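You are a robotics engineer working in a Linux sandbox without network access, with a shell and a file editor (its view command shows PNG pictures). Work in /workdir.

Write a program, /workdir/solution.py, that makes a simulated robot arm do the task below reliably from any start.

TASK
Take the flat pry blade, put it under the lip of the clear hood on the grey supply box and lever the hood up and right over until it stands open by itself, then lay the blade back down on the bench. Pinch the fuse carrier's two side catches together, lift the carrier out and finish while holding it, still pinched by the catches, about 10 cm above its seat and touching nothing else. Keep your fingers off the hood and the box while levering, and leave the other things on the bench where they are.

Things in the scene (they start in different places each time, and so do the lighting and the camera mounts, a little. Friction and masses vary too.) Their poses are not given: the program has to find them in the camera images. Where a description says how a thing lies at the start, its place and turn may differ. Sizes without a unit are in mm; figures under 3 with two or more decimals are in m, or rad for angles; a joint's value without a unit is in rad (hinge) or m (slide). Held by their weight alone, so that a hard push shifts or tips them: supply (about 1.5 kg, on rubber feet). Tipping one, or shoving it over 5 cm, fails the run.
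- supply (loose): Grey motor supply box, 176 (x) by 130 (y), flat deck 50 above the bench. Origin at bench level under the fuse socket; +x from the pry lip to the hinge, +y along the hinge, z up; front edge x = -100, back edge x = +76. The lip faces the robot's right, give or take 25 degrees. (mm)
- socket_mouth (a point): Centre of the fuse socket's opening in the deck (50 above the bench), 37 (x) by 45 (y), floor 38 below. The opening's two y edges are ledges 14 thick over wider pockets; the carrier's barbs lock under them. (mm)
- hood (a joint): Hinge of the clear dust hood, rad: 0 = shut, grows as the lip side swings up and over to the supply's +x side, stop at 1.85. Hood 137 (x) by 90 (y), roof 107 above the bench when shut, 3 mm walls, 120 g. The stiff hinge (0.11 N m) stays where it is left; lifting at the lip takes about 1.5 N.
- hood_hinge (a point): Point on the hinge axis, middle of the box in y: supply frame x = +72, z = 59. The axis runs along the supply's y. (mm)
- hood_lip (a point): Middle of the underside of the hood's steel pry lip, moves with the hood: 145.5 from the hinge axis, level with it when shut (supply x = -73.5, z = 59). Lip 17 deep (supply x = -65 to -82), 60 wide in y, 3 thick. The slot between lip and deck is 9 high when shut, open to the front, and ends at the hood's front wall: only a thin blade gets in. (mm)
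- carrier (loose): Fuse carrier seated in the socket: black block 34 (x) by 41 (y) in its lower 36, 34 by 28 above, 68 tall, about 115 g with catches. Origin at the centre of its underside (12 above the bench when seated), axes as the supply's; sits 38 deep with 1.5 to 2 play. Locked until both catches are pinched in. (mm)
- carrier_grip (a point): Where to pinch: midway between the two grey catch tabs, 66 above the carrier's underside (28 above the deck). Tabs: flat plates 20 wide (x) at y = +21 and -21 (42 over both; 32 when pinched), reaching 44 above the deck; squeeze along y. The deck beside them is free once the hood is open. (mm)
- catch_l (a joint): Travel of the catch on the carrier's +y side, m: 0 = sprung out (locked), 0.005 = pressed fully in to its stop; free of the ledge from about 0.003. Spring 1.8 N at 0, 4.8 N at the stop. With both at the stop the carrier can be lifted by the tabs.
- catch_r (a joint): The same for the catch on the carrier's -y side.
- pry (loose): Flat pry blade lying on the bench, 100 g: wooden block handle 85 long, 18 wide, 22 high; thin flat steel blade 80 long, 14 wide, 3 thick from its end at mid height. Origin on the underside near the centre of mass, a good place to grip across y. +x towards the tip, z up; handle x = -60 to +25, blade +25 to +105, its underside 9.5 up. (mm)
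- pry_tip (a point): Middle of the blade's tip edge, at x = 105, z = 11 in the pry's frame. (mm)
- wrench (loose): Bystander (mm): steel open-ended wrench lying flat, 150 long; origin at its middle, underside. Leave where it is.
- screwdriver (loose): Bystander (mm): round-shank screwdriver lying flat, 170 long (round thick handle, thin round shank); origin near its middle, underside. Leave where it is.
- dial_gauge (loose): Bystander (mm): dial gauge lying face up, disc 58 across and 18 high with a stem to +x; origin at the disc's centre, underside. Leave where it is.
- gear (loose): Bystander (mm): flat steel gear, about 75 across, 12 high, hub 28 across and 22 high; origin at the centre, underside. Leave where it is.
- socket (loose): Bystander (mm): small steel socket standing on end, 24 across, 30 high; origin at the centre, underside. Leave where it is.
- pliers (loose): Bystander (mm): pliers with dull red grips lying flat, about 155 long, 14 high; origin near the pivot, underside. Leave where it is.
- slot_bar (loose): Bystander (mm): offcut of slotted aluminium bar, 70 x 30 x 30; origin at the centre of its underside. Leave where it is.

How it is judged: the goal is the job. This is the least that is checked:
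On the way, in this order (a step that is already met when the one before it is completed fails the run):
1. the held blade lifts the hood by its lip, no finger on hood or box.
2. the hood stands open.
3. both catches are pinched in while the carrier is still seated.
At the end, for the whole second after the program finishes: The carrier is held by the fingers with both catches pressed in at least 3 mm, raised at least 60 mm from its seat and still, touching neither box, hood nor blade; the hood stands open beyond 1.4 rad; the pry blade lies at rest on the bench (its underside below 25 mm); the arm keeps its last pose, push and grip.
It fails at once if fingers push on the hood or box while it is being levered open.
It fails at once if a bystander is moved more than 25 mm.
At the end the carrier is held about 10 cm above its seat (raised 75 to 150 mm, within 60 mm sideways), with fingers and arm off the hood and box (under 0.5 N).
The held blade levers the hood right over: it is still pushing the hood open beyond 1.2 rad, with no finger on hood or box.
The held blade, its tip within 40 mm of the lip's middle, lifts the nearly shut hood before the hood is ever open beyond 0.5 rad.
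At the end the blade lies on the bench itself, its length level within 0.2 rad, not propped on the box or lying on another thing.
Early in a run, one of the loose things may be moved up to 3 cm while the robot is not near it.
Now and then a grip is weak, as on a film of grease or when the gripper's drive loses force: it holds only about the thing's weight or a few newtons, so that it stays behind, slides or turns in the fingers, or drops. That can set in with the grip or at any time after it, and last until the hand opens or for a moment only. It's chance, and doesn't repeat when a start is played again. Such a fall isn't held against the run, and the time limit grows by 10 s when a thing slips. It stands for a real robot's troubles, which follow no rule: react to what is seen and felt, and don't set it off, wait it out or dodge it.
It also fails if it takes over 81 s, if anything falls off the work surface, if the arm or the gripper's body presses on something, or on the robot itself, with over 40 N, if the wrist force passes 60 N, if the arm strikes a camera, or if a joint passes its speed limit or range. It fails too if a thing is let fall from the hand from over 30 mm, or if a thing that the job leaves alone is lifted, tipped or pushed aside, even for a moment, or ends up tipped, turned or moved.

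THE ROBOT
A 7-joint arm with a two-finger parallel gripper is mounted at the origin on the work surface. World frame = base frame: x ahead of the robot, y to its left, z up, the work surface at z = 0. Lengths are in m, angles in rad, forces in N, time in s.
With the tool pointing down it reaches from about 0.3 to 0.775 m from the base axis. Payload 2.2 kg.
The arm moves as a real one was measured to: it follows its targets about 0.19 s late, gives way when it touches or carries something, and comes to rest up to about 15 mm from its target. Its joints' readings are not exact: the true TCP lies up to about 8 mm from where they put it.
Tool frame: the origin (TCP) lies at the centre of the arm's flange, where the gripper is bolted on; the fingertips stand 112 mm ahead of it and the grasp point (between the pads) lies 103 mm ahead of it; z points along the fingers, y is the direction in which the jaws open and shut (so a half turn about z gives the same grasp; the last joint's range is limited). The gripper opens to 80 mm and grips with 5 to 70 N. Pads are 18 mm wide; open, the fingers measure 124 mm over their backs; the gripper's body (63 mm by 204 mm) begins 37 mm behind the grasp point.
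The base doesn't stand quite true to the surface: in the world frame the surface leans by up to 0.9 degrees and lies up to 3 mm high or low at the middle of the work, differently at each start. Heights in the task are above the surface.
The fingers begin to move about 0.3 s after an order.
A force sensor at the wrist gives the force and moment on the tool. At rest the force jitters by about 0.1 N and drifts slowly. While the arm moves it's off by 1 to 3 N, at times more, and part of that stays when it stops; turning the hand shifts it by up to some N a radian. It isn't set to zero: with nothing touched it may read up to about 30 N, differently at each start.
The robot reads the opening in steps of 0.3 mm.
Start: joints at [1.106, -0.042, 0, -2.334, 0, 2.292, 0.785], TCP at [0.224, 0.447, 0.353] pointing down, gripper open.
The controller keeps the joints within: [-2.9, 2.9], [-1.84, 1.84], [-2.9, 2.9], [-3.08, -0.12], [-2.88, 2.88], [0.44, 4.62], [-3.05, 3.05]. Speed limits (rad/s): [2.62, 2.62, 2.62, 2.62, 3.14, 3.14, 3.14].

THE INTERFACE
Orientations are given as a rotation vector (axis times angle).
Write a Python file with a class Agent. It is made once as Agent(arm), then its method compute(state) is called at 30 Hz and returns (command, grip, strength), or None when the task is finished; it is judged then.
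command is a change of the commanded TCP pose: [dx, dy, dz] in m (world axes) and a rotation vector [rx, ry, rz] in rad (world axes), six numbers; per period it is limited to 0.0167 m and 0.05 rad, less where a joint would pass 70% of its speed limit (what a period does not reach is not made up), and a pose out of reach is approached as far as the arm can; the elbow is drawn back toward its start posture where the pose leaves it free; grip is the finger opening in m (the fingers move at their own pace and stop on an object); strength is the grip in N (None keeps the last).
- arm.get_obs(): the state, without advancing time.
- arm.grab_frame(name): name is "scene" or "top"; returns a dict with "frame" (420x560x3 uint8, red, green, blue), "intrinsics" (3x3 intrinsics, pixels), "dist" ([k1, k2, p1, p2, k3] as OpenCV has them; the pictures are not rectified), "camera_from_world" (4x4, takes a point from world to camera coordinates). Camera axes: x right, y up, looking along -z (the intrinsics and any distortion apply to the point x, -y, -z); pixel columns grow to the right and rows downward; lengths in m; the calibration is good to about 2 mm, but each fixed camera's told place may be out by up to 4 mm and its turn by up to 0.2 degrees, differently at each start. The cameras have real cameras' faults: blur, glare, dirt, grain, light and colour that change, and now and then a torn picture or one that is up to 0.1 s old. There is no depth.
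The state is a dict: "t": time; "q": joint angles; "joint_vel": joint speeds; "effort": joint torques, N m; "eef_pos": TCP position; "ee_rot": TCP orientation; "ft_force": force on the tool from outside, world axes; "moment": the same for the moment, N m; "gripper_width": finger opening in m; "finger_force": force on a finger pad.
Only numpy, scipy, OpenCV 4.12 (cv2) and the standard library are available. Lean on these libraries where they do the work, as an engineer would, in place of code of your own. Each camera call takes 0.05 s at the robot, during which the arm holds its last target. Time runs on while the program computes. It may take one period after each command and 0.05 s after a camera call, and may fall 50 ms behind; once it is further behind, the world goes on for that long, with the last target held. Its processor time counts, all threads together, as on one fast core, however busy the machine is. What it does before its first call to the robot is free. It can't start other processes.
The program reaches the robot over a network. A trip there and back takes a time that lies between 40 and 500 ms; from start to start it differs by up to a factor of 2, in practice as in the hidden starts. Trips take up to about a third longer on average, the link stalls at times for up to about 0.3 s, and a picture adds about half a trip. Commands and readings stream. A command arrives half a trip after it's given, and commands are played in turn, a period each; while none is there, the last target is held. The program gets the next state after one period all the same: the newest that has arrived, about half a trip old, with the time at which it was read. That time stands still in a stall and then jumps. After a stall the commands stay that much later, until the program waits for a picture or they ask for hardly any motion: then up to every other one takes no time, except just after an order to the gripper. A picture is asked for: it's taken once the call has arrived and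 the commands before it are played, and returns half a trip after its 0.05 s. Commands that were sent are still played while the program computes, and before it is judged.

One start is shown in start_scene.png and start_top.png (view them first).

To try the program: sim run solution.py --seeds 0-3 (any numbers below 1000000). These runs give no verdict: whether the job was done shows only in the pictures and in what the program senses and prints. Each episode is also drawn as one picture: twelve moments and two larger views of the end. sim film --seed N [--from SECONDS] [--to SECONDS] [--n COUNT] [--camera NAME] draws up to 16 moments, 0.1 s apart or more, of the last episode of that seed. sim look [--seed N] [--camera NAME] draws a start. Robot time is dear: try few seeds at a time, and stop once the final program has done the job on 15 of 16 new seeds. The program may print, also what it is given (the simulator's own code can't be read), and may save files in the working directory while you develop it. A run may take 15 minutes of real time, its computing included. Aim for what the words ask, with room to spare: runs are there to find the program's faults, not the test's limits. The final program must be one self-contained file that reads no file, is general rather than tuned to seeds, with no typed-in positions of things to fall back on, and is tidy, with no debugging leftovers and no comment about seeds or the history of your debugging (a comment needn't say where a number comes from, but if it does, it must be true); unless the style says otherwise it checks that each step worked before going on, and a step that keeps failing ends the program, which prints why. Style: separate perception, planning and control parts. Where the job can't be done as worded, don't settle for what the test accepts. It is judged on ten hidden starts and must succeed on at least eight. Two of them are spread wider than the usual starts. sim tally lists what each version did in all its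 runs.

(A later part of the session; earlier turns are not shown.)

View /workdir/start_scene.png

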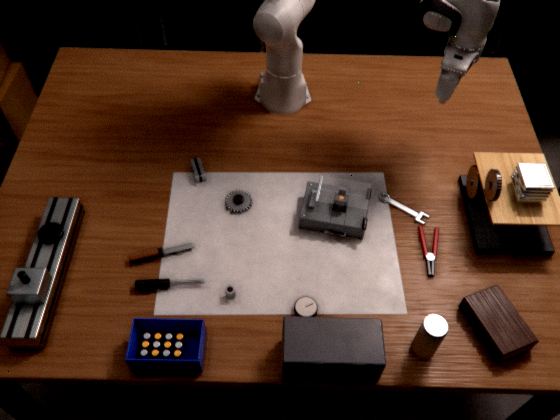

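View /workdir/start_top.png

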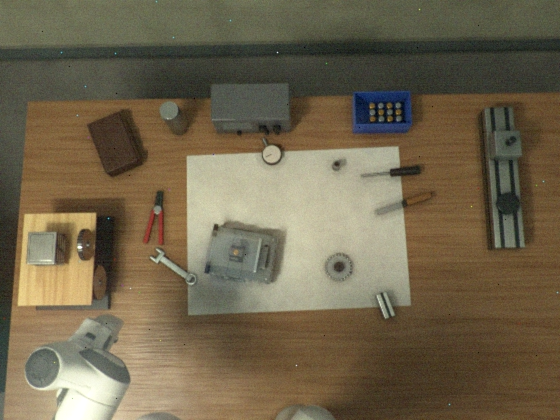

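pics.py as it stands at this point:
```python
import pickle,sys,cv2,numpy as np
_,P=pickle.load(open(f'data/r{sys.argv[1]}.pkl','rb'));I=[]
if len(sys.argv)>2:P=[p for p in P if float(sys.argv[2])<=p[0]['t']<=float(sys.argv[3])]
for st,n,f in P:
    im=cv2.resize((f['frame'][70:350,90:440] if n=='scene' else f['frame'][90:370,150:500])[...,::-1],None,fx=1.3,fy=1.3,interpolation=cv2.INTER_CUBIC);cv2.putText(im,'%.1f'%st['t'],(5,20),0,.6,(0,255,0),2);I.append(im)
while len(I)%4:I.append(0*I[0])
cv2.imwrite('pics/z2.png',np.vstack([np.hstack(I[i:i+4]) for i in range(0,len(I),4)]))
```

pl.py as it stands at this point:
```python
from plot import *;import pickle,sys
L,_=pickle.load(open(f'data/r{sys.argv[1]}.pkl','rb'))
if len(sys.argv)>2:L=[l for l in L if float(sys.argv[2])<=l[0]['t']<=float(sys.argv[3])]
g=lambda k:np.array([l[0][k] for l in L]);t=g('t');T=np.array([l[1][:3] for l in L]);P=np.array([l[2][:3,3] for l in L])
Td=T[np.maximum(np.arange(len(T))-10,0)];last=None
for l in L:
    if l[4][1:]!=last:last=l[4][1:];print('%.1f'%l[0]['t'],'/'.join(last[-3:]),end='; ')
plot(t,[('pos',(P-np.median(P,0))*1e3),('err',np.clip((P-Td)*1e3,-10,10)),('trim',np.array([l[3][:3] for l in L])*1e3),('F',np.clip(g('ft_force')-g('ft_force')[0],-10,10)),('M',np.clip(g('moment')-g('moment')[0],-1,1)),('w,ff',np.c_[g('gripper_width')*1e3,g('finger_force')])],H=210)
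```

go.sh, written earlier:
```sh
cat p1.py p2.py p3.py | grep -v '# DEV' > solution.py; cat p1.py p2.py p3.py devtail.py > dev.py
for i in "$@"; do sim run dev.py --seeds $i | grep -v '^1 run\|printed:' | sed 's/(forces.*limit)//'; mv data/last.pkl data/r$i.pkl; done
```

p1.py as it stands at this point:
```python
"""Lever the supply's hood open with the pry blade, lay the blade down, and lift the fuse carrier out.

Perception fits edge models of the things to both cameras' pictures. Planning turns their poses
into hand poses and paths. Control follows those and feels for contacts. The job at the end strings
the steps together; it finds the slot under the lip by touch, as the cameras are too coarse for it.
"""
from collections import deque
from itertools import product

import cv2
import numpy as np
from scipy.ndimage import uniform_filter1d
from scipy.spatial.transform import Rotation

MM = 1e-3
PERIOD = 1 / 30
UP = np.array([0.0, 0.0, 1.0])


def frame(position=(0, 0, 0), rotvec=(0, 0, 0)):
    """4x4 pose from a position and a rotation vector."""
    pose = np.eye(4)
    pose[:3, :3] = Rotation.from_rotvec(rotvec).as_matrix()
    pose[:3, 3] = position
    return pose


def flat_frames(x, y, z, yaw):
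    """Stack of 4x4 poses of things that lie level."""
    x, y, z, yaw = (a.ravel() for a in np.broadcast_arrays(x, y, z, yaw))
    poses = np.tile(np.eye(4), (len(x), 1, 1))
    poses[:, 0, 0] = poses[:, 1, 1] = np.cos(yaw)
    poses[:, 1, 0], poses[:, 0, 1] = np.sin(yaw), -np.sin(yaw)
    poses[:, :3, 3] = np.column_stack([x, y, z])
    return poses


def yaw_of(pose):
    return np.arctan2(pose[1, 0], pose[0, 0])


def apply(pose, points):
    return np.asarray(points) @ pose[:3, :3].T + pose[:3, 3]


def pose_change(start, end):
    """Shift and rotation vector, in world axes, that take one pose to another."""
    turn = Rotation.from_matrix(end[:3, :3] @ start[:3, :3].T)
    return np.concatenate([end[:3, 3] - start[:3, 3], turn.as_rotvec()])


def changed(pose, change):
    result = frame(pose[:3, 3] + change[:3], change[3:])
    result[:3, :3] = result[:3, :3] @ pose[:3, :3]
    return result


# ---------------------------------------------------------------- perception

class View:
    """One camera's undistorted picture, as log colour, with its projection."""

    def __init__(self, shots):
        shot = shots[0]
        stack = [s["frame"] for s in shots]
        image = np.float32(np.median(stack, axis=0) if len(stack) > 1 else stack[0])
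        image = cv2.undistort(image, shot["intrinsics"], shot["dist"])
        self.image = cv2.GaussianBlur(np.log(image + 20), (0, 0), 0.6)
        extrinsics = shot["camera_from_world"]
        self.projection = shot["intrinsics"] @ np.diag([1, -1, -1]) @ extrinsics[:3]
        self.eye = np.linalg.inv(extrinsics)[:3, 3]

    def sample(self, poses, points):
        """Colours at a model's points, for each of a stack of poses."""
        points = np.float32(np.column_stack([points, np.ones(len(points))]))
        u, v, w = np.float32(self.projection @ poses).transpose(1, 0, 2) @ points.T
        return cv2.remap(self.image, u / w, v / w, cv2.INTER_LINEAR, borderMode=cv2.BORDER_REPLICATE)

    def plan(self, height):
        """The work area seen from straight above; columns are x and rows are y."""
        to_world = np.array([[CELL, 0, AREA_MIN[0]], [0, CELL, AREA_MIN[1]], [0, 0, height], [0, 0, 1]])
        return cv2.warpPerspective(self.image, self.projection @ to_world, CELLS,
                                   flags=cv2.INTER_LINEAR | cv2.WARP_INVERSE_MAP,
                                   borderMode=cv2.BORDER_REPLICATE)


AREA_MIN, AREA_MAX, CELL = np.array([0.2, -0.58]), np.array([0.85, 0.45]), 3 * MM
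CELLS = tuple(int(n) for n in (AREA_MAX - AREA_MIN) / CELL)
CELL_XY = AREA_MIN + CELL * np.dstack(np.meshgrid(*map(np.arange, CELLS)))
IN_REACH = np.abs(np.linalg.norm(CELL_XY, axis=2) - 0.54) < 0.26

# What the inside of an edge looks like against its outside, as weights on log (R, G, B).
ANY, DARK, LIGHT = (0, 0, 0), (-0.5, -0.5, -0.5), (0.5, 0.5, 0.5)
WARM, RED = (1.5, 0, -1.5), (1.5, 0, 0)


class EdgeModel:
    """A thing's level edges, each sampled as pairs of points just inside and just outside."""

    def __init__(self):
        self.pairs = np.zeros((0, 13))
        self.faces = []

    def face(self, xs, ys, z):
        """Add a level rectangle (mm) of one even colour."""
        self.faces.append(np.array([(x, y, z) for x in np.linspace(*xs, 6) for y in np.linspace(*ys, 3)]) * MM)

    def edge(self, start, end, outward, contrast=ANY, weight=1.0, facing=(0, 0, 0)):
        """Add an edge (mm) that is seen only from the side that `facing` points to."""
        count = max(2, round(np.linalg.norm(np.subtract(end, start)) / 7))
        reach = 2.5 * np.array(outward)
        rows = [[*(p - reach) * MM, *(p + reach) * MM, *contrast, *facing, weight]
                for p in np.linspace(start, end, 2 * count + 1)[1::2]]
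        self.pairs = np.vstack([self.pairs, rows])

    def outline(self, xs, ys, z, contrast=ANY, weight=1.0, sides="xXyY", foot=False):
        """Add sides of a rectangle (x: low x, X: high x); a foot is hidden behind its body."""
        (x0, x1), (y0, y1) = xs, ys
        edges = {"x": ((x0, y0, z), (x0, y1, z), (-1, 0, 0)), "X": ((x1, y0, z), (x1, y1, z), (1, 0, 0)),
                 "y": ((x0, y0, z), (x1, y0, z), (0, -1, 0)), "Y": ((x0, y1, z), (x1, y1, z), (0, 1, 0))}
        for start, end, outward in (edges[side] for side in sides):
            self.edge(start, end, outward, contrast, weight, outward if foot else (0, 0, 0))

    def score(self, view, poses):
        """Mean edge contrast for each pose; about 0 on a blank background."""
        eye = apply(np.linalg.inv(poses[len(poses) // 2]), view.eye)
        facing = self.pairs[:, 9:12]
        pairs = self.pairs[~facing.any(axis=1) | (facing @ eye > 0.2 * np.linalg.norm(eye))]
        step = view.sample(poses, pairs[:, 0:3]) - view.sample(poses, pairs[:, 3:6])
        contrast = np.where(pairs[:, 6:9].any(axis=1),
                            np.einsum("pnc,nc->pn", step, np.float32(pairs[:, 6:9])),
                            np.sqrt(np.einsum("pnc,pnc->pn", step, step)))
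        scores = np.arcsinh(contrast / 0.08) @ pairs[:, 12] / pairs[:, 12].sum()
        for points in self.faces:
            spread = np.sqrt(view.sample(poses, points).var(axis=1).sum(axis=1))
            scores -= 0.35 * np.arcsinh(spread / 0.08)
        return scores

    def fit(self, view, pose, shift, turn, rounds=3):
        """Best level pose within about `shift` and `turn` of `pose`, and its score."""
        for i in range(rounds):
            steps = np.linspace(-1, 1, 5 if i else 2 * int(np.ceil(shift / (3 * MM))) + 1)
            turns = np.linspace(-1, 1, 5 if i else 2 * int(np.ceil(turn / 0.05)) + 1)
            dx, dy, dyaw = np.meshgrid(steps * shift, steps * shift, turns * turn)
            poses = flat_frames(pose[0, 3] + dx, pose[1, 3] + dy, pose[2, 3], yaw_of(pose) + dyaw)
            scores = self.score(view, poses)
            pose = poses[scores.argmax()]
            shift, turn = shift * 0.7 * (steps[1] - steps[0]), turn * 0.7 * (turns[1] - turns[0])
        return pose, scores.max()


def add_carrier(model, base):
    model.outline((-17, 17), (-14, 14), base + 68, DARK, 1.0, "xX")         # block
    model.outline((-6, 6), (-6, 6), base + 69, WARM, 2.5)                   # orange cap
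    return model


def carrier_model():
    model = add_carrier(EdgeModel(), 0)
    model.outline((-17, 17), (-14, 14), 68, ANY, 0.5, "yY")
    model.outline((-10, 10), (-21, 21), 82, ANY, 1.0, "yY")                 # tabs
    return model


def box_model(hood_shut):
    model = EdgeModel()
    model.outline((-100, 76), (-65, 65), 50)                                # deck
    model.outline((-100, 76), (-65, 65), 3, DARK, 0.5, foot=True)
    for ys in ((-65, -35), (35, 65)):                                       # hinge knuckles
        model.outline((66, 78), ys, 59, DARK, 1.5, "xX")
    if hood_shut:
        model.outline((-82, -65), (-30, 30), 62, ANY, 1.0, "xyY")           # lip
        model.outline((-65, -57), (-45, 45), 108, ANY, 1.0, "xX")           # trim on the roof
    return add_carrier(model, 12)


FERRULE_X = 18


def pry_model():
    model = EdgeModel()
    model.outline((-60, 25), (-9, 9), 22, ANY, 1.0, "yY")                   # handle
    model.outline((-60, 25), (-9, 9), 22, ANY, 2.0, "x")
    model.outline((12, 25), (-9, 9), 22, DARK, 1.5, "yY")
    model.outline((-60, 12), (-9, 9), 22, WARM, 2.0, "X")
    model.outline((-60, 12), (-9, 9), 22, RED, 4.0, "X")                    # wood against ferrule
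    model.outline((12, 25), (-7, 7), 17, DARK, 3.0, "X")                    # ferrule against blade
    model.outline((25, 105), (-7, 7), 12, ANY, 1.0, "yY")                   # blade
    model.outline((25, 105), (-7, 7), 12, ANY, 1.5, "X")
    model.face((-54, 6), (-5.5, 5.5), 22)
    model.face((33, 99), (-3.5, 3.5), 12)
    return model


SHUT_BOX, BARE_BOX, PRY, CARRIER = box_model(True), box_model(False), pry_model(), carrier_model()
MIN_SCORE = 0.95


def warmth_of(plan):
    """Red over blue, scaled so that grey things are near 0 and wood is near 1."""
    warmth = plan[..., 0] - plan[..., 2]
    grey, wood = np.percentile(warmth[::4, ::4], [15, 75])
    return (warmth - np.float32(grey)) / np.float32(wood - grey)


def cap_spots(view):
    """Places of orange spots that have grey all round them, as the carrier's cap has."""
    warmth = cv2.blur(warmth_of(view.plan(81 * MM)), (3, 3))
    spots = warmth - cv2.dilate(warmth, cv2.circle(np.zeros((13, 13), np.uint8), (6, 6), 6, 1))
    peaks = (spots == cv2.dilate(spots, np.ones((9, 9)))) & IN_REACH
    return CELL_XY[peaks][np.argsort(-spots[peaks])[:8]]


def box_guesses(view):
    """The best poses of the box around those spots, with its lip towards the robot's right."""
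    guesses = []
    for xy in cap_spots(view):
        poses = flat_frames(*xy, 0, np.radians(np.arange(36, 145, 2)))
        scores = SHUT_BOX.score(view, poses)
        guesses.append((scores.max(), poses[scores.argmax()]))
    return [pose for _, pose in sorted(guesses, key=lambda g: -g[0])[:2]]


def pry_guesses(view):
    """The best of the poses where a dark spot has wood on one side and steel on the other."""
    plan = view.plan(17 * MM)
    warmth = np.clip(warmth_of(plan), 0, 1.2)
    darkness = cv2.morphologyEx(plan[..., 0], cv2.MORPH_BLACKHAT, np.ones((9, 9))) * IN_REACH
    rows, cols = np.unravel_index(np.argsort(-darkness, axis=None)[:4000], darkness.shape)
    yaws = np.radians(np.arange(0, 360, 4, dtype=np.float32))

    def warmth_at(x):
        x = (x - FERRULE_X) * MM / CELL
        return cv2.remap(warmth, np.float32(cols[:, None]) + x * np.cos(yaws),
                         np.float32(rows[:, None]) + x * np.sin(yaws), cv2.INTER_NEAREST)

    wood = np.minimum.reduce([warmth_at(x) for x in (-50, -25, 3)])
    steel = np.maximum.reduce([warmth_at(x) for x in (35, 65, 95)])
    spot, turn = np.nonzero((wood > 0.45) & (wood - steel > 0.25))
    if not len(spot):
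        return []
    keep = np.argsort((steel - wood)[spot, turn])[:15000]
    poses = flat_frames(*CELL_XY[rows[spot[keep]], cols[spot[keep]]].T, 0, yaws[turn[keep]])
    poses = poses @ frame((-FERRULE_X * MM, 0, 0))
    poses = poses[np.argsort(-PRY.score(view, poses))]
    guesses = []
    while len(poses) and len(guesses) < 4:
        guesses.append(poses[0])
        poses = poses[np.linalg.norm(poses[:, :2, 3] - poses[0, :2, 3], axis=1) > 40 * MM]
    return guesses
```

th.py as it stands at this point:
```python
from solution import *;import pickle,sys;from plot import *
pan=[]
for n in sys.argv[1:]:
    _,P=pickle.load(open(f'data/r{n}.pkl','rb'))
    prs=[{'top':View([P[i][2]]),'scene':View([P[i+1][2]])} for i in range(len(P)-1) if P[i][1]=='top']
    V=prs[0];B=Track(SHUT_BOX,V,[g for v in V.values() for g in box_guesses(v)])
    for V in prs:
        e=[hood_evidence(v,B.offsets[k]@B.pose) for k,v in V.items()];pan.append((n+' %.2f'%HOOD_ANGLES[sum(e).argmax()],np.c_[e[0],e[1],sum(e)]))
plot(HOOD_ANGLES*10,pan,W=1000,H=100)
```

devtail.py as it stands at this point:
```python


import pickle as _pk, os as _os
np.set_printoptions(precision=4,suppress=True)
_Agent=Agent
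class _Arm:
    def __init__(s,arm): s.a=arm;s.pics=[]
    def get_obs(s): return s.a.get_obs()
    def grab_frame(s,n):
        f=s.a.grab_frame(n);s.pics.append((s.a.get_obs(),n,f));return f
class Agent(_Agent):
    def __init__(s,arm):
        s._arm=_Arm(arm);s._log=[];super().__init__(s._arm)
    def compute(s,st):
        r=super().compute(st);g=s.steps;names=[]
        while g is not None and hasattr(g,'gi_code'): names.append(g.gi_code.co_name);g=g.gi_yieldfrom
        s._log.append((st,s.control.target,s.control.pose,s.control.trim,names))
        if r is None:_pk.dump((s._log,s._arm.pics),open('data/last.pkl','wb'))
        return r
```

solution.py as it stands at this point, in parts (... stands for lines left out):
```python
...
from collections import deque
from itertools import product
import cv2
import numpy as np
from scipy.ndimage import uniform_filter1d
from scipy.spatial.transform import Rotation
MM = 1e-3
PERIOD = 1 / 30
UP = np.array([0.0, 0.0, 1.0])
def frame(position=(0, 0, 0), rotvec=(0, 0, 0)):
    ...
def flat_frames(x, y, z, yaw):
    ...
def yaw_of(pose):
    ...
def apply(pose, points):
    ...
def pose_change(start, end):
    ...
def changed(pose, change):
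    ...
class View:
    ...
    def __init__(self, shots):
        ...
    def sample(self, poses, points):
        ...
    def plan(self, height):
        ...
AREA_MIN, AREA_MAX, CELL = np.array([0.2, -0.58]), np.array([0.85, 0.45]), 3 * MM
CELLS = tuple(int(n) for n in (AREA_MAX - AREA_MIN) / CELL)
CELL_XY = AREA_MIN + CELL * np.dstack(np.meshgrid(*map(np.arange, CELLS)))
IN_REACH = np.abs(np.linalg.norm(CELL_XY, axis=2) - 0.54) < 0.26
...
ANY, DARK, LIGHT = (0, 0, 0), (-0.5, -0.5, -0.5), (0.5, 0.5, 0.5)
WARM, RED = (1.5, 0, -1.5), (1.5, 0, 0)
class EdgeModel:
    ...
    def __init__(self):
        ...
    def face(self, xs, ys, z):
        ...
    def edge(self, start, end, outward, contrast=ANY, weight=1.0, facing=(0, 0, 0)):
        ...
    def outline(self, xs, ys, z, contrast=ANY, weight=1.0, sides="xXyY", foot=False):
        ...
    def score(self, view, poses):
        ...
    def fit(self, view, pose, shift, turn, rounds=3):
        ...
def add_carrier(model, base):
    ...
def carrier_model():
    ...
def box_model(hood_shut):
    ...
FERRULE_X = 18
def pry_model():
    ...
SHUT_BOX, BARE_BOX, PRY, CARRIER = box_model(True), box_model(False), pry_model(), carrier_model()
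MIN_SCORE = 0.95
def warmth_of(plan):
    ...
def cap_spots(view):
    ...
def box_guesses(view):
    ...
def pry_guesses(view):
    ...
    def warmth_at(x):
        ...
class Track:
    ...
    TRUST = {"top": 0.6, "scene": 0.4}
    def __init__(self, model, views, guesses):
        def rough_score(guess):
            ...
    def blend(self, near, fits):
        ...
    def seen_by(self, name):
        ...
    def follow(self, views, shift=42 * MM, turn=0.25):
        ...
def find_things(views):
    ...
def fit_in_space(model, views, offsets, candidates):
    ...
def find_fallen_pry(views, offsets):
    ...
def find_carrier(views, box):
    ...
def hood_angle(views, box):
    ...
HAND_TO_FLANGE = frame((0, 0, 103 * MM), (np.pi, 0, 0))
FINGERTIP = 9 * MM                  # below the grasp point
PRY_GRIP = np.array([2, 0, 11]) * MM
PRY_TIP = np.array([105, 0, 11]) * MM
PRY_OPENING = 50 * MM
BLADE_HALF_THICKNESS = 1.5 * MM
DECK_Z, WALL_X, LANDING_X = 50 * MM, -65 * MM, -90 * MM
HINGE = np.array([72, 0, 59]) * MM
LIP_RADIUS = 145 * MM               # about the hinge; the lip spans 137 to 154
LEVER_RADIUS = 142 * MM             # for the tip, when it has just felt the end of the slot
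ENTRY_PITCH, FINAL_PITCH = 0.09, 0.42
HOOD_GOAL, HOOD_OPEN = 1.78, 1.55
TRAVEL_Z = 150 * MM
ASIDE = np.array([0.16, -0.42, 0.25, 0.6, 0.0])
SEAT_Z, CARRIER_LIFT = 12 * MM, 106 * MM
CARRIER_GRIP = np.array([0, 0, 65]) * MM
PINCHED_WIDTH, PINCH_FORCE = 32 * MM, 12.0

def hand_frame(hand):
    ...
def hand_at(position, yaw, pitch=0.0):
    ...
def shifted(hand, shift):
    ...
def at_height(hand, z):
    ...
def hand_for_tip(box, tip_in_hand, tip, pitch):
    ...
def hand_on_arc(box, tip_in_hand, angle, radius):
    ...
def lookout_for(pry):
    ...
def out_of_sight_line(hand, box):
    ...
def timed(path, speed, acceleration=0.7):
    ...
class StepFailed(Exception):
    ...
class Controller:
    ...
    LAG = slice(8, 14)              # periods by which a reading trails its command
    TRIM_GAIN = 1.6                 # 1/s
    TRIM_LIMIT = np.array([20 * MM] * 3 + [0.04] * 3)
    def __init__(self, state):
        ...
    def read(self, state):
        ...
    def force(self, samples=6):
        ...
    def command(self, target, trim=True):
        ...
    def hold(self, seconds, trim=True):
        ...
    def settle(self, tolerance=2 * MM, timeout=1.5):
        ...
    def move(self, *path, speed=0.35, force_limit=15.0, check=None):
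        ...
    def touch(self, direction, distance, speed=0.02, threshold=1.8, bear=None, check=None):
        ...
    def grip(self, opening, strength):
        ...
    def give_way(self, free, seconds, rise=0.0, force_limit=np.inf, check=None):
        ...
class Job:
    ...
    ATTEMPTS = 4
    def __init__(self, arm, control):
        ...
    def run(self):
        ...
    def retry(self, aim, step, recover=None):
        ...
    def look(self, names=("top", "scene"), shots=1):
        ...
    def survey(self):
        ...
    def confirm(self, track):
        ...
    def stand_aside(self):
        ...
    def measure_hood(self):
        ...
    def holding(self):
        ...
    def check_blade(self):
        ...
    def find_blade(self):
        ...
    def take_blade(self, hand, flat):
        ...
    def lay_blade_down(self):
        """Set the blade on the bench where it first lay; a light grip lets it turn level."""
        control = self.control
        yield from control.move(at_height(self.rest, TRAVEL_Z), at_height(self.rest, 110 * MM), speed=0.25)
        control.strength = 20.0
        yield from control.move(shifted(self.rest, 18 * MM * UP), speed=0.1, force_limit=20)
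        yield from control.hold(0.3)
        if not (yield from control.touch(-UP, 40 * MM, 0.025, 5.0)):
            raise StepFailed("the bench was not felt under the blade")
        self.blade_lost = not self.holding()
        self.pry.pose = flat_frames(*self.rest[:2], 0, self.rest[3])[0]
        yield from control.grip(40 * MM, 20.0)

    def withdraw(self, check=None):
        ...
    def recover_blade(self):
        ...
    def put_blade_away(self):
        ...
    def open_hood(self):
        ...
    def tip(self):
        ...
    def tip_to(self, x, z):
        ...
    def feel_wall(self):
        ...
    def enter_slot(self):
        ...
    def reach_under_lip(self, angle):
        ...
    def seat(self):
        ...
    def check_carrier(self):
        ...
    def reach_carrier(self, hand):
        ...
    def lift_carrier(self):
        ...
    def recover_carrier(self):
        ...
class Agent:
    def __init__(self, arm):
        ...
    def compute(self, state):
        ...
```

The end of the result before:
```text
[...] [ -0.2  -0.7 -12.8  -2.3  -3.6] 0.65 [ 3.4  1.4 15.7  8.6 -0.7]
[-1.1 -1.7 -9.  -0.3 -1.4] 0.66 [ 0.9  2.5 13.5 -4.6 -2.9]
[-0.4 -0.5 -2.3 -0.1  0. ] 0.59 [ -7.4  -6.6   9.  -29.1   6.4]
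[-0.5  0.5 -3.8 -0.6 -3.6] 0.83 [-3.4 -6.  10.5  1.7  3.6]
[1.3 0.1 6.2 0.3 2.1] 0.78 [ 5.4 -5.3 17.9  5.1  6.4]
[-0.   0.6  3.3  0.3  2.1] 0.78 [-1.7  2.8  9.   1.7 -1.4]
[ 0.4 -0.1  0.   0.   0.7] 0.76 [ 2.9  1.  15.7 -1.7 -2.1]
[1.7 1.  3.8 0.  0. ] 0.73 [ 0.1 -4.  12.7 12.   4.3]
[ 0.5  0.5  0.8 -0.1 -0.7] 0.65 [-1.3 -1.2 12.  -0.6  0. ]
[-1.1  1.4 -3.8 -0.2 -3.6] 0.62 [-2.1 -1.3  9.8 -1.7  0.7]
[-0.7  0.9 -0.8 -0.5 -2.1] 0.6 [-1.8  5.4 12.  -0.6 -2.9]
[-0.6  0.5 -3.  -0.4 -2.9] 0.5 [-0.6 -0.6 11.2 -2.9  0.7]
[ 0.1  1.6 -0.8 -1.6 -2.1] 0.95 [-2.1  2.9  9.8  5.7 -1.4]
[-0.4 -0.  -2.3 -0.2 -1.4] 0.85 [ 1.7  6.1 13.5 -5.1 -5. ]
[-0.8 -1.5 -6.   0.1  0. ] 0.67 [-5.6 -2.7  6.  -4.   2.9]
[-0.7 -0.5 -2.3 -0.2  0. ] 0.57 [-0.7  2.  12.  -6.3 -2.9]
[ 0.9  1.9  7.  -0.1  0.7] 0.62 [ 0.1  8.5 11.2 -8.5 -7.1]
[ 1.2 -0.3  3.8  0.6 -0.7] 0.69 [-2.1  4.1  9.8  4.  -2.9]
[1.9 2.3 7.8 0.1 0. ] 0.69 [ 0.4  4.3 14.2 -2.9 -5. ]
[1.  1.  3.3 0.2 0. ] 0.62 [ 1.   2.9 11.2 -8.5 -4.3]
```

```bash
cd /workdir; python3 - <<'E'
s=open('p1.py').read()
a=s.index("def pry_model");b=s.index("SHUT_BOX, BARE")
s=s[:a]+'''def pry_model():
    model = EdgeModel()
    model.outline((-60, 25), (-9, 9), 22, ANY, 1.0, "yY")                   # handle
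    model.outline((-60, 25), (-9, 9), 22, ANY, 2.0, "x")
    model.outline((-60, 12), (-9, 9), 0, WARM, 0.7, "yY", near_only=True)
    model.outline((-60, 12), (-9, 9), 22, RED, 0.4, "yY", near_only=True)
    model.face((-54, 6), (-5.5, 5.5), 22)
    model.outline((-60, 12), (-9, 9), 22, WARM, 2.0, "X")                   # ferrule
    model.outline((-60, 12), (-9, 9), 22, RED, 4.0, "X")
    model.outline((12, 25), (-9, 9), 22, DARK, 1.5, "yY")
    model.outline((12, 25), (-7, 7), 17, DARK, 3.0, "X")
    model.outline((25, 105), (-7, 7), 12, ANY, 1.0, "yY")                   # blade
    model.outline((25, 105), (-7, 7), 12, ANY, 1.5, "X")
    model.face((33, 99), (-3.5, 3.5), 12)
    return model


'''+s[b:]
s=s.replace("foot=","near_only=").replace("if foot else","if near_only else").replace("; a foot is hidden behind its body.","; `near_only` keeps those facing the camera.").replace("MIN_SCORE = 0.95","MIN_SCORE = 0.85")
s=s.replace("ANY, DARK, LIGHT = (0, 0, 0), (-0.5, -0.5, -0.5), (0.5, 0.5, 0.5)\nWARM, RED = ","ANY, DARK, WARM, RED = (0, 0, 0), (-0.5, -0.5, -0.5), ")
open('p1.py','w').write(s)
E
sh go.sh 0 5 11 13 14 18
```

```text
seed 0: ran (48.12 s, 0.58 s of it while the program computed)
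  peaks : {'wrist_N': 19.19, 'joint_speed': 0.41}
    confirm 0.0005197234841721219
    bench 0.004889770171104292 [ 0.1037 -0.      0.0013] 0.017641 69.89062070846558 9.975
    confirm 0.00048402608400784135
    wall [-0.0605 -0.0012  0.081 ] 15.75
    deck [-0.0908 -0.0016  0.0514] 19.5417
    slot [-0.0643  0.001   0.0527] 21.7917
    hood 1.8900000000000001 0.0007508197625759605
    down [ 0.0033 -0.0007 -0.0009] 34.375
    confirm 0.0025442692958883087
    pinch 0.030797 11.569311796920374 [ 0.0052 -0.0019  0.0013] 43.0
    end 0.030498 11.676328774628928 [-0.0816 -0.0922 -1.0927] [-0.0002  0.0001  0.1086]
    Done after 46.7 s: hood at 1.89 rad, blade down, carrier held.
seed 0 drawn, picture: /workdir/pics/film_29_0.png
seed 5: ran (49.19 s, 0.62 s of it while the program computed)
  peaks : {'wrist_N': 11.47, 'joint_speed': 0.43}
    confirm 0.0017234014332128701
    bench 0.0004869664867746884 [ 0.1039 -0.      0.0005] 0.017641 69.99127149581909 9.7583
    confirm 0.0
    wall [-0.0566 -0.0014  0.0812] 16.4083
    deck [-0.0896  0.0014  0.0543] 19.6083
    slot [-0.0646 -0.001   0.0528] 21.8167
    hood 1.85 0.001264193438084446
    down [ 0.0029 -0.0006 -0.0002] 35.0333
    confirm 0.002834176467688653
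    pinch 0.030797 11.496295557590201 [0.0048 0.0004 0.0014] 44.0917
    end 0.030199 11.790010035037994 [ 0.2829  0.4207 -0.9296] [0.0007 0.0002 0.1039]
    Done after 47.8 s: hood at 1.85 rad, blade down, carrier held.
seed 5 drawn, picture: /workdir/pics/film_30_5.png
seed 11: ran (54.42 s, 1.06 s of it while the program computed)
  peaks : {'wrist_N': 11.22, 'joint_speed': 0.56}
    confirm 0.026524396552984983
    confirm 0.0003675000000000206
    bench 0.003327794172665259 [ 0.1043 -0.      0.0007] 0.017641 69.75711464881897 10.8167
    confirm 0.0003674999999999651
    wall [-0.0574 -0.001   0.0814] 17.2083
    deck [-0.0905 -0.0004  0.05  ] 20.8333
    slot [-0.0655  0.001   0.0525] 22.9917
    hood 1.82 0.0014362557857302088
    down [ 0.0028 -0.0007 -0.0004] 36.1083
    confirm None
    confirm None
    confirm None
    confirm None
    fallen [ 0.4759 -0.3657  0.003   1.5357 -0.0125]
    pinch 0.030498 11.48920242965687 [ 0.0038 -0.0001 -0.0003] 49.1917
    end 0.030199 11.79176151752472 [-0.0555  0.1581 -0.9296] [-0.0012 -0.0003  0.109 ]
    Done after 52.9 s: hood at 1.82 rad, blade down, carrier held.
seed 11 drawn, picture: /workdir/pics/film_31_11.png
seed 13: ran (47.83 s, 0.43 s of it while the program computed)
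  peaks : {'wrist_N': 5.87, 'joint_speed': 0.45}
    confirm 0.026378003265031244
    confirm 1.3877787807814457e-16
    bench 0.003006833484087125 [ 0.1051 -0.      0.0009] 0.017641 69.51239705085754 8.8417
    confirm 0.0
    wall [-0.0605 -0.0016  0.0814] 15.6417
    deck [-0.0903 -0.001   0.0508] 18.7833
    slot [-0.0652 -0.0035  0.0525] 20.7917
    hood 1.8900000000000001 0.0011634589111855292
    down [ 0.0017 -0.0005 -0.    ] 34.1833
    confirm 0.004116154151632427
    confirm 0.00036750000000004834
    pinch 0.030199 11.943295150995255 [ 0.0025  0.0003 -0.0014] 42.75
    end 0.030199 11.945657730102539 [ 0.0272  0.0161 -1.0035] [-0.0014  0.      0.1031]
    Done after 46.5 s: hood at 1.89 rad, blade down, carrier held.
seed 13 drawn, picture: /workdir/pics/film_32_13.png
seed 14: ran (46.22 s, 0.48 s of it while the program computed)
  peaks : {'wrist_N': 10.01, 'joint_speed': 0.41}
    confirm 0.024145342330354258
    confirm 0.0031514460966356682
    bench 0.0068775873964163 [ 0.1042 -0.      0.0013] 0.017641 69.80286598205566 8.825
    confirm 0.0003675000000000761
    wall [-0.0644  0.0005  0.082 ] 14.4667
    deck [-0.0895  0.0005  0.0515] 18.0667
    slot [-0.065  -0.0013  0.051 ] 20.0417
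    hood 1.84 0.00015985173517001514
    down [ 0.0032 -0.0003 -0.0008] 32.9667
    confirm 0.0011124550552719075
    pinch 0.030199 11.659962350386195 [0.0028 0.0005 0.0018] 40.9917
    end 0.0299 11.81687906384468 [-0.1558  0.4158 -0.8765] [-0.0016  0.0008  0.1043]
    Done after 44.7 s: hood at 1.84 rad, blade down, carrier held.
seed 14 drawn, picture: /workdir/pics/film_33_14.png
seed 18: ran (55.39 s, 1.38 s of it while the program computed)
  peaks : {'wrist_N': 9.56, 'joint_speed': 0.67}
    confirm None
    confirm None
    confirm None
    confirm None
    fallen [ 0.4217 -0.399  -0.0053  1.2766  0.025 ]
    bench 0.003939986484373333 [ 0.1026 -0.      0.0008] 0.017641 69.6864402294159 13.85
    confirm 0.0010962321834355902
    wall [-0.0629 -0.0012  0.0807] 19.5833
    deck [-0.0901  0.0005  0.0507] 22.6167
    slot [-0.0637 -0.001   0.0517] 24.8167
    hood 1.81 0.0018798175728831825
    down [ 0.0024 -0.0001  0.0003] 37.9333
    confirm 0.004489512779801409
    confirm None
    confirm None
    confirm None
    fallen [ 0.4194 -0.3975 -0.006   1.2666  0.0125]
    pinch 0.030797 11.462974949972704 [ 0.0033 -0.0002  0.0004] 50.3083
    end 0.030199 11.850813925266266 [ 0.2363 -0.3027 -1.047 ] [-0.001  -0.0003  0.1068]
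    Done after 54.0 s: hood at 1.81 rad, blade down, carrier held.
seed 18 drawn, picture: /workdir/pics/film_34_18.png
```

```bash
cd /workdir; sim tally | tail -3; python3 pics.py 18 0 42; cp pics/z2.png pics/z3.png; cat > ends.py <<'E'
import cv2,sys,glob,numpy as np,os
I=[]
for s in sys.argv[1:]:
    f=max(glob.glob(f'pics/film_*_{s}.png'),key=os.path.getmtime);im=cv2.imread(f)[760:1060,700:1100].copy();cv2.putText(im,s,(5,20),0,.7,(0,255,0),2);I.append(im)
while len(I)%4:I.append(0*I[0])
cv2.imwrite('pics/ends.png',np.vstack([np.hstack(I[i:i+4]) for i in range(0,len(I),4)]))
E
python3 ends.py 0 5 11 13 14 18; python3 pl.py 0
```

View /workdir/pics/z3.png

View /workdir/pics/ends.png

View /workdir/pics/z.png

```text
version 5, exp.py: 2 runs, on seeds 2,21; peak wrist force 18 N, highest fall 0 mm, largest shift of a thing to be left alone 0 mm
version 6, dev.py: 6 runs, on seeds 0,5,11,13-14,18; peak wrist force 19 N, highest fall 0 mm, largest shift of a thing to be left alone 0 mm
The program as it stands hasn't run.
0.0 retry/survey/hold; 0.8 open_hood/find_blade/move; 3.4 open_hood/find_blade/hold; 3.5 open_hood/take_blade/move; 4.8 take_blade/settle/hold; 5.0 open_hood/take_blade/settle; 6.5 open_hood/take_blade/touch; 8.4 take_blade/touch/hold; 8.6 open_hood/take_blade/move; 9.1 take_blade/grip/hold; 9.6 open_hood/take_blade/grip; 10.0 open_hood/take_blade/move; 10.8 open_hood/feel_wall/move; 13.0 feel_wall/settle/hold; 13.3 open_hood/feel_wall/settle; 13.7 open_hood/feel_wall/touch; 15.4 feel_wall/touch/hold; 15.8 open_hood/enter_slot/move; 16.4 enter_slot/settle/hold; 16.7 open_hood/enter_slot/settle; 17.3 open_hood/enter_slot/touch; 19.2 enter_slot/touch/hold; 19.5 open_hood/enter_slot/touch; 21.5 enter_slot/touch/hold; 21.8 retry/open_hood/move; 27.9 retry/open_hood/hold; 28.1 open_hood/withdraw/move; 30.1 open_hood/withdraw/hold; 30.4 put_blade_away/lay_blade_down/move; 32.7 put_blade_away/lay_blade_down/hold; 33.0 put_blade_away/lay_blade_down/touch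; 34.1 lay_blade_down/touch/hold; 34.4 lay_blade_down/grip/hold; 35.0 put_blade_away/lay_blade_down/grip; 35.4 put_blade_away/find_blade/move; 36.4 put_blade_away/find_blade/hold; 36.5 lift_carrier/reach_carrier/move; 38.8 reach_carrier/settle/hold; 39.1 lift_carrier/reach_carrier/settle; 39.8 lift_carrier/reach_carrier/move; 40.9 reach_carrier/settle/hold; 41.2 retry/lift_carrier/give_way; 44.9 retry/lift_carrier/move; 45.8 retry/lift_carrier/hold; 46.7 ;
```

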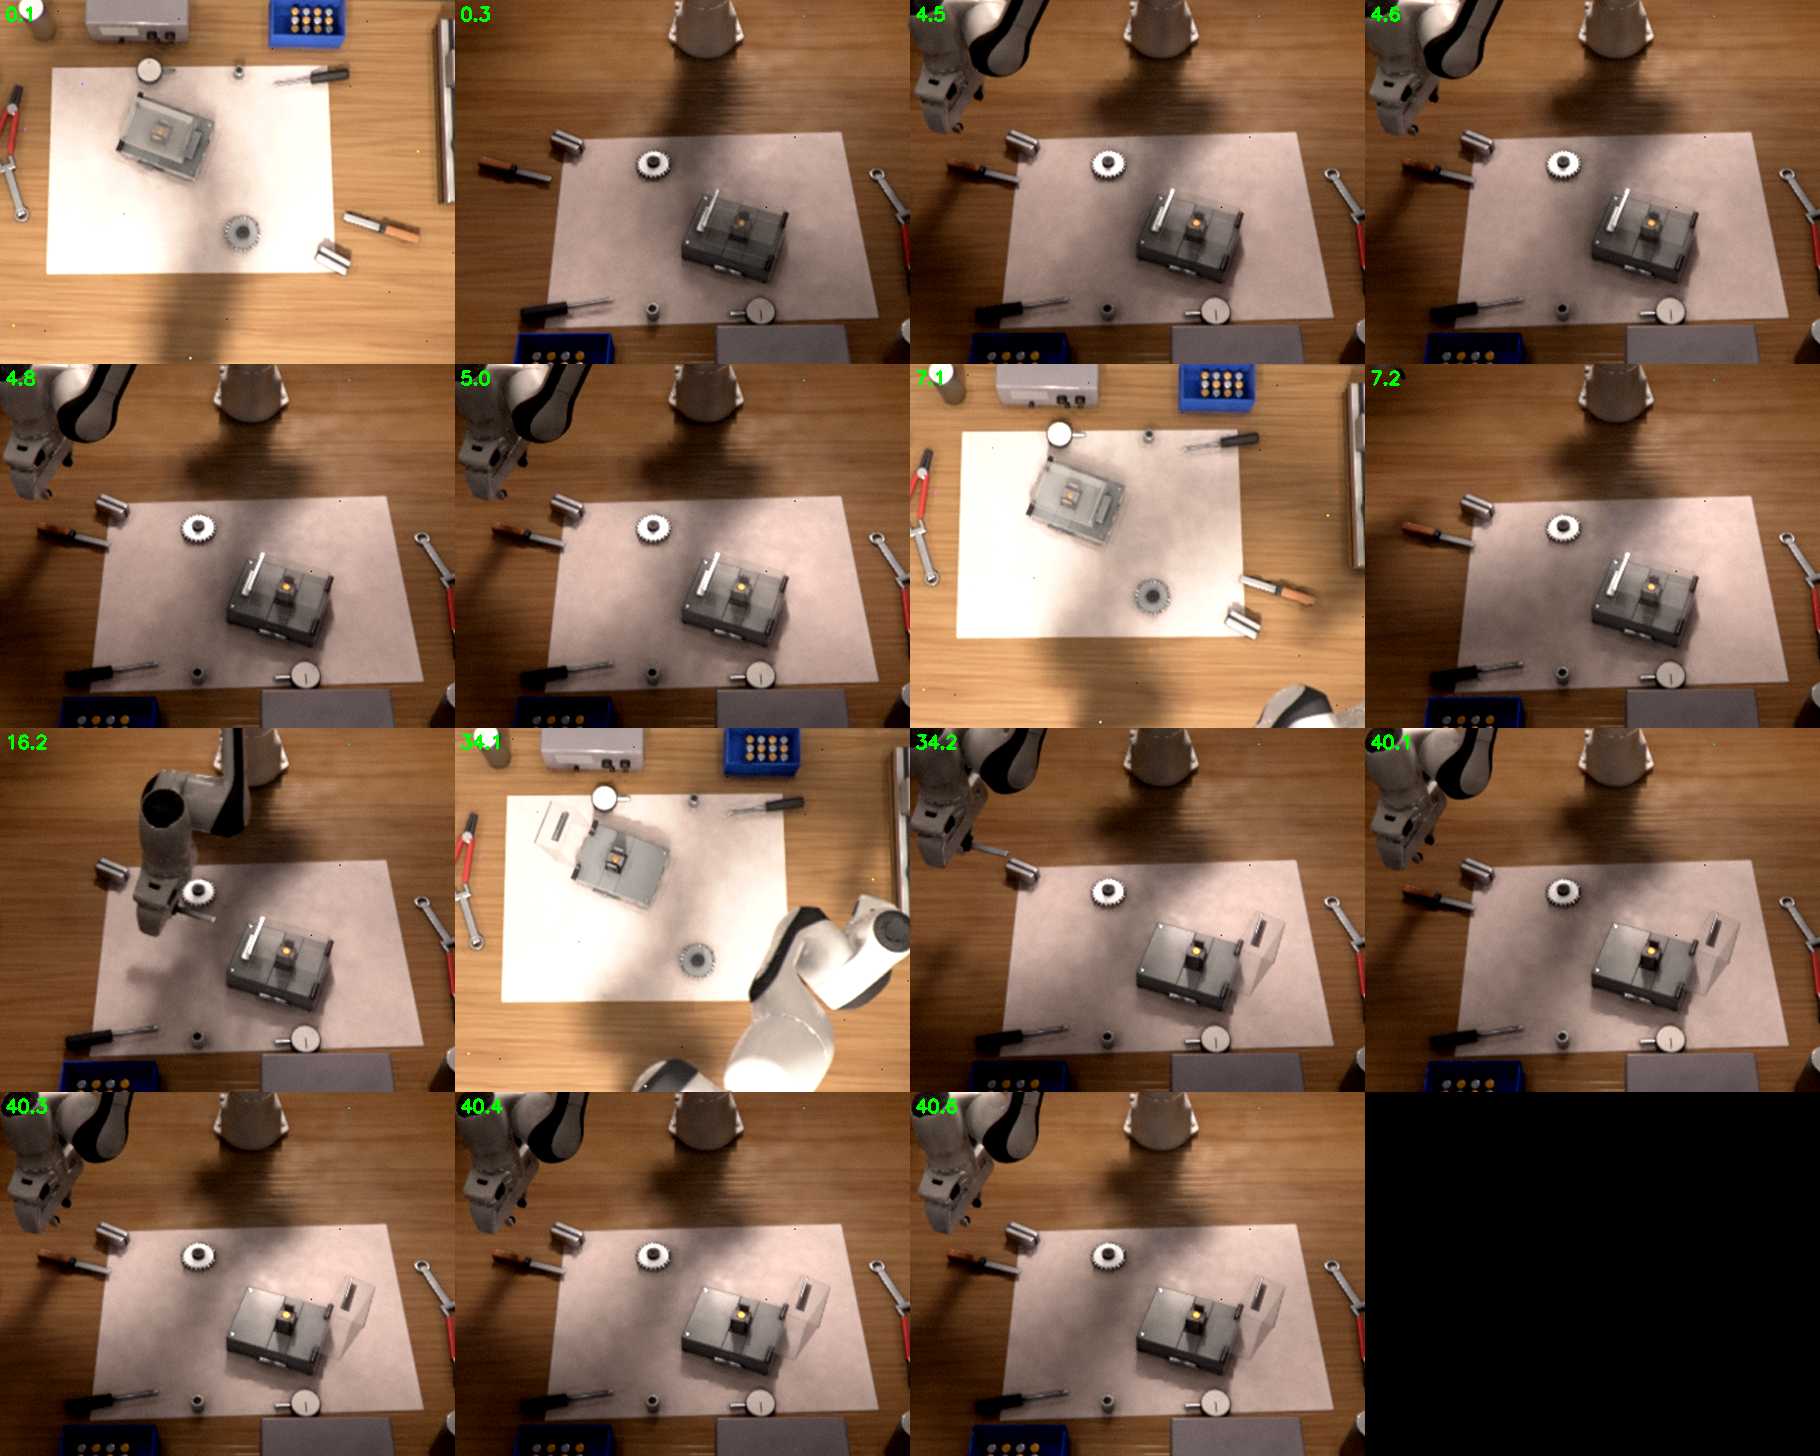

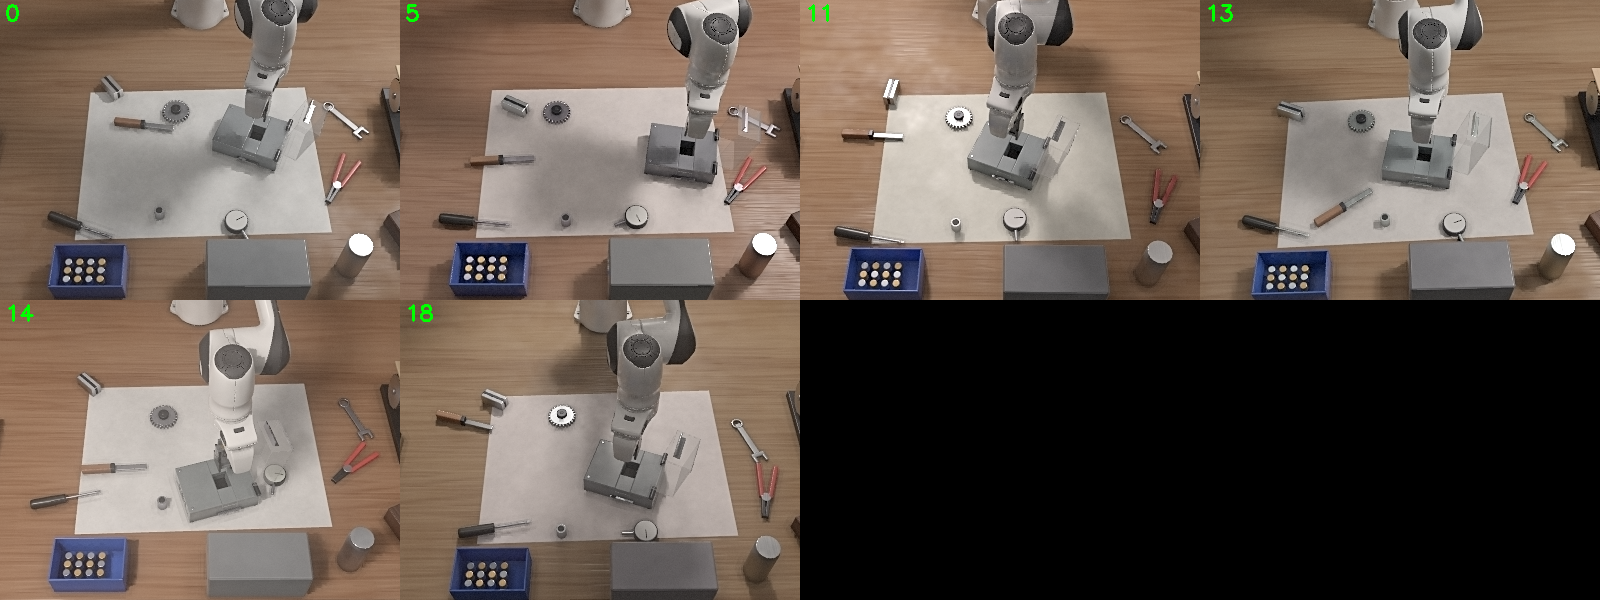

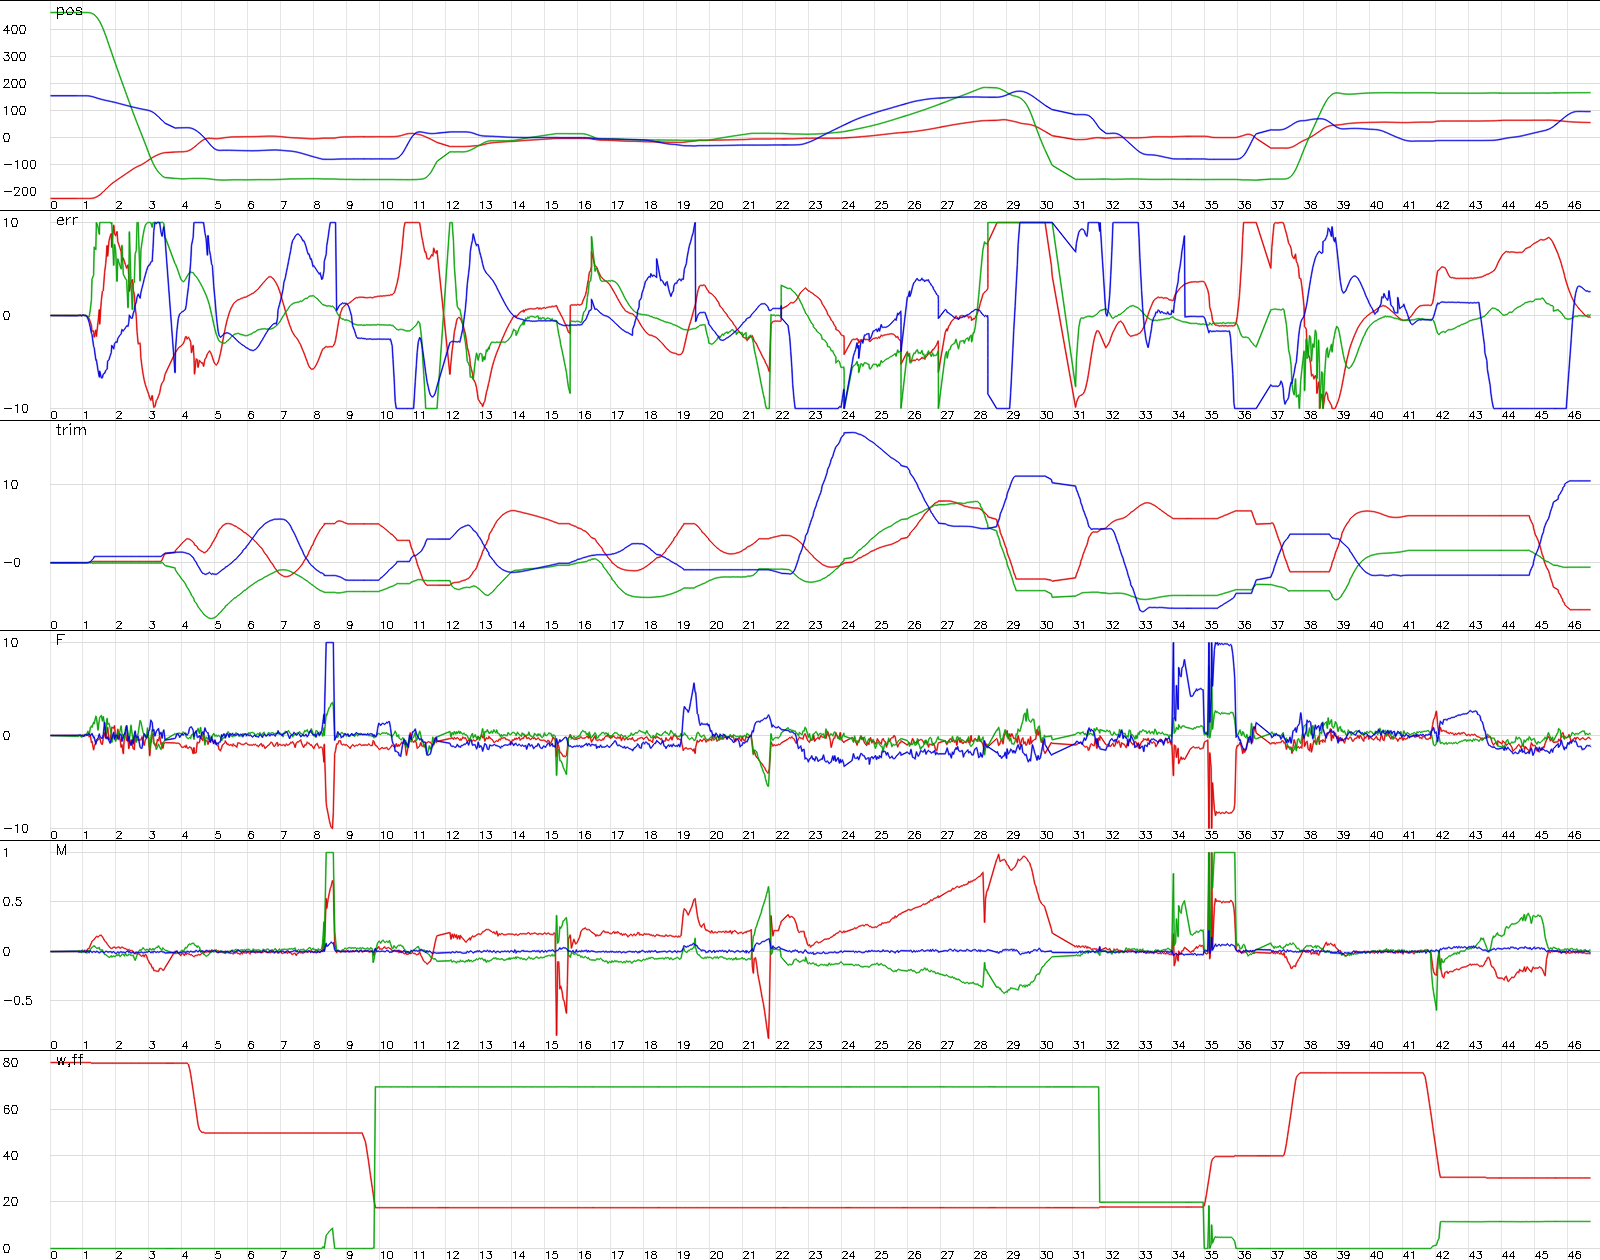

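```bash
cd /workdir; cat > t3.py <<'E'
from solution import *;import pickle,sys
for n in sys.argv[1:]:
    _,P=pickle.load(open(f'data/r{n}.pkl','rb'));b,p=find_things({'top':View([P[0][2]]),'scene':View([P[1][2]])})
    print(n,'%.2f'%p.scores['scene'],[(round(s['t']),round(float(PRY.fit(View([f]),p.seen_by('scene'),.042,.25)[1]),2)) for s,k,f in P[2:] if k=='scene'])
E
python3 t3.py 0 5 11 13 14 18 1
sed -i 's/HOOD_GOAL, HOOD_OPEN = 1.78/HOOD_GOAL, HOOD_OPEN = 1.74/; s/control.grip(40 \* MM, 20.0)/control.grip(46 * MM, 20.0)/' p3.py
python3 - <<'E'
s=open('devtail.py').read()
s=s.replace("        return r\n","""        if r is not None:
            r=list(r)
            for f in _F:
                if f.get('done'):continue
                if 't0' not in f and r[1]==0 and eval(f['when']): f['t0']=st['t'];print('INJECT',f)
                if 't0' in f:
                    if r[1]>0 or st['t']>f['t0']+f.get('dur',99):f['done']=1
                    else: r[1]=f.get('open',0);r[2]=f.get('str',r[2])
        return r
_F=eval(open('faults.txt').read())
""").replace("r=super().compute(st);","r=super().compute(st);z=s.control.position[2];")
open('devtail.py','w').write(s)
E
```

```text
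0 1.25 [(4, 1.14), (12, 0.02), (31, 0.08), (37, 1.12)]
5 1.40 [(4, 1.28), (12, 0.31), (31, 0.27), (38, 1.28)]
11 1.45 [(4, 0.9), (5, 0.92), (13, 0.33), (32, 0.23), (39, 0.75), (39, 0.76), (39, 0.81), (39, 0.8), (42, 0.85)]
13 1.64 [(4, 1.31), (4, 1.17), (11, 0.1), (30, 0.01), (36, 1.62), (36, 1.63)]
14 1.46 [(4, 1.35), (4, 1.5), (11, 0.55), (29, 0.2), (35, 1.36)]
18 1.16 [(4, 0.6), (5, 0.61), (5, 0.58), (5, 0.55), (7, 1.02), (16, 0.1), (34, 0.17), (40, 0.71), (40, 0.63), (40, 0.57), (41, 0.58), (43, 1.1)]
1 1.01 [(4, 0.88), (11, 0.3), (30, -0.19), (37, 1.11), (49, 1.0)]
```

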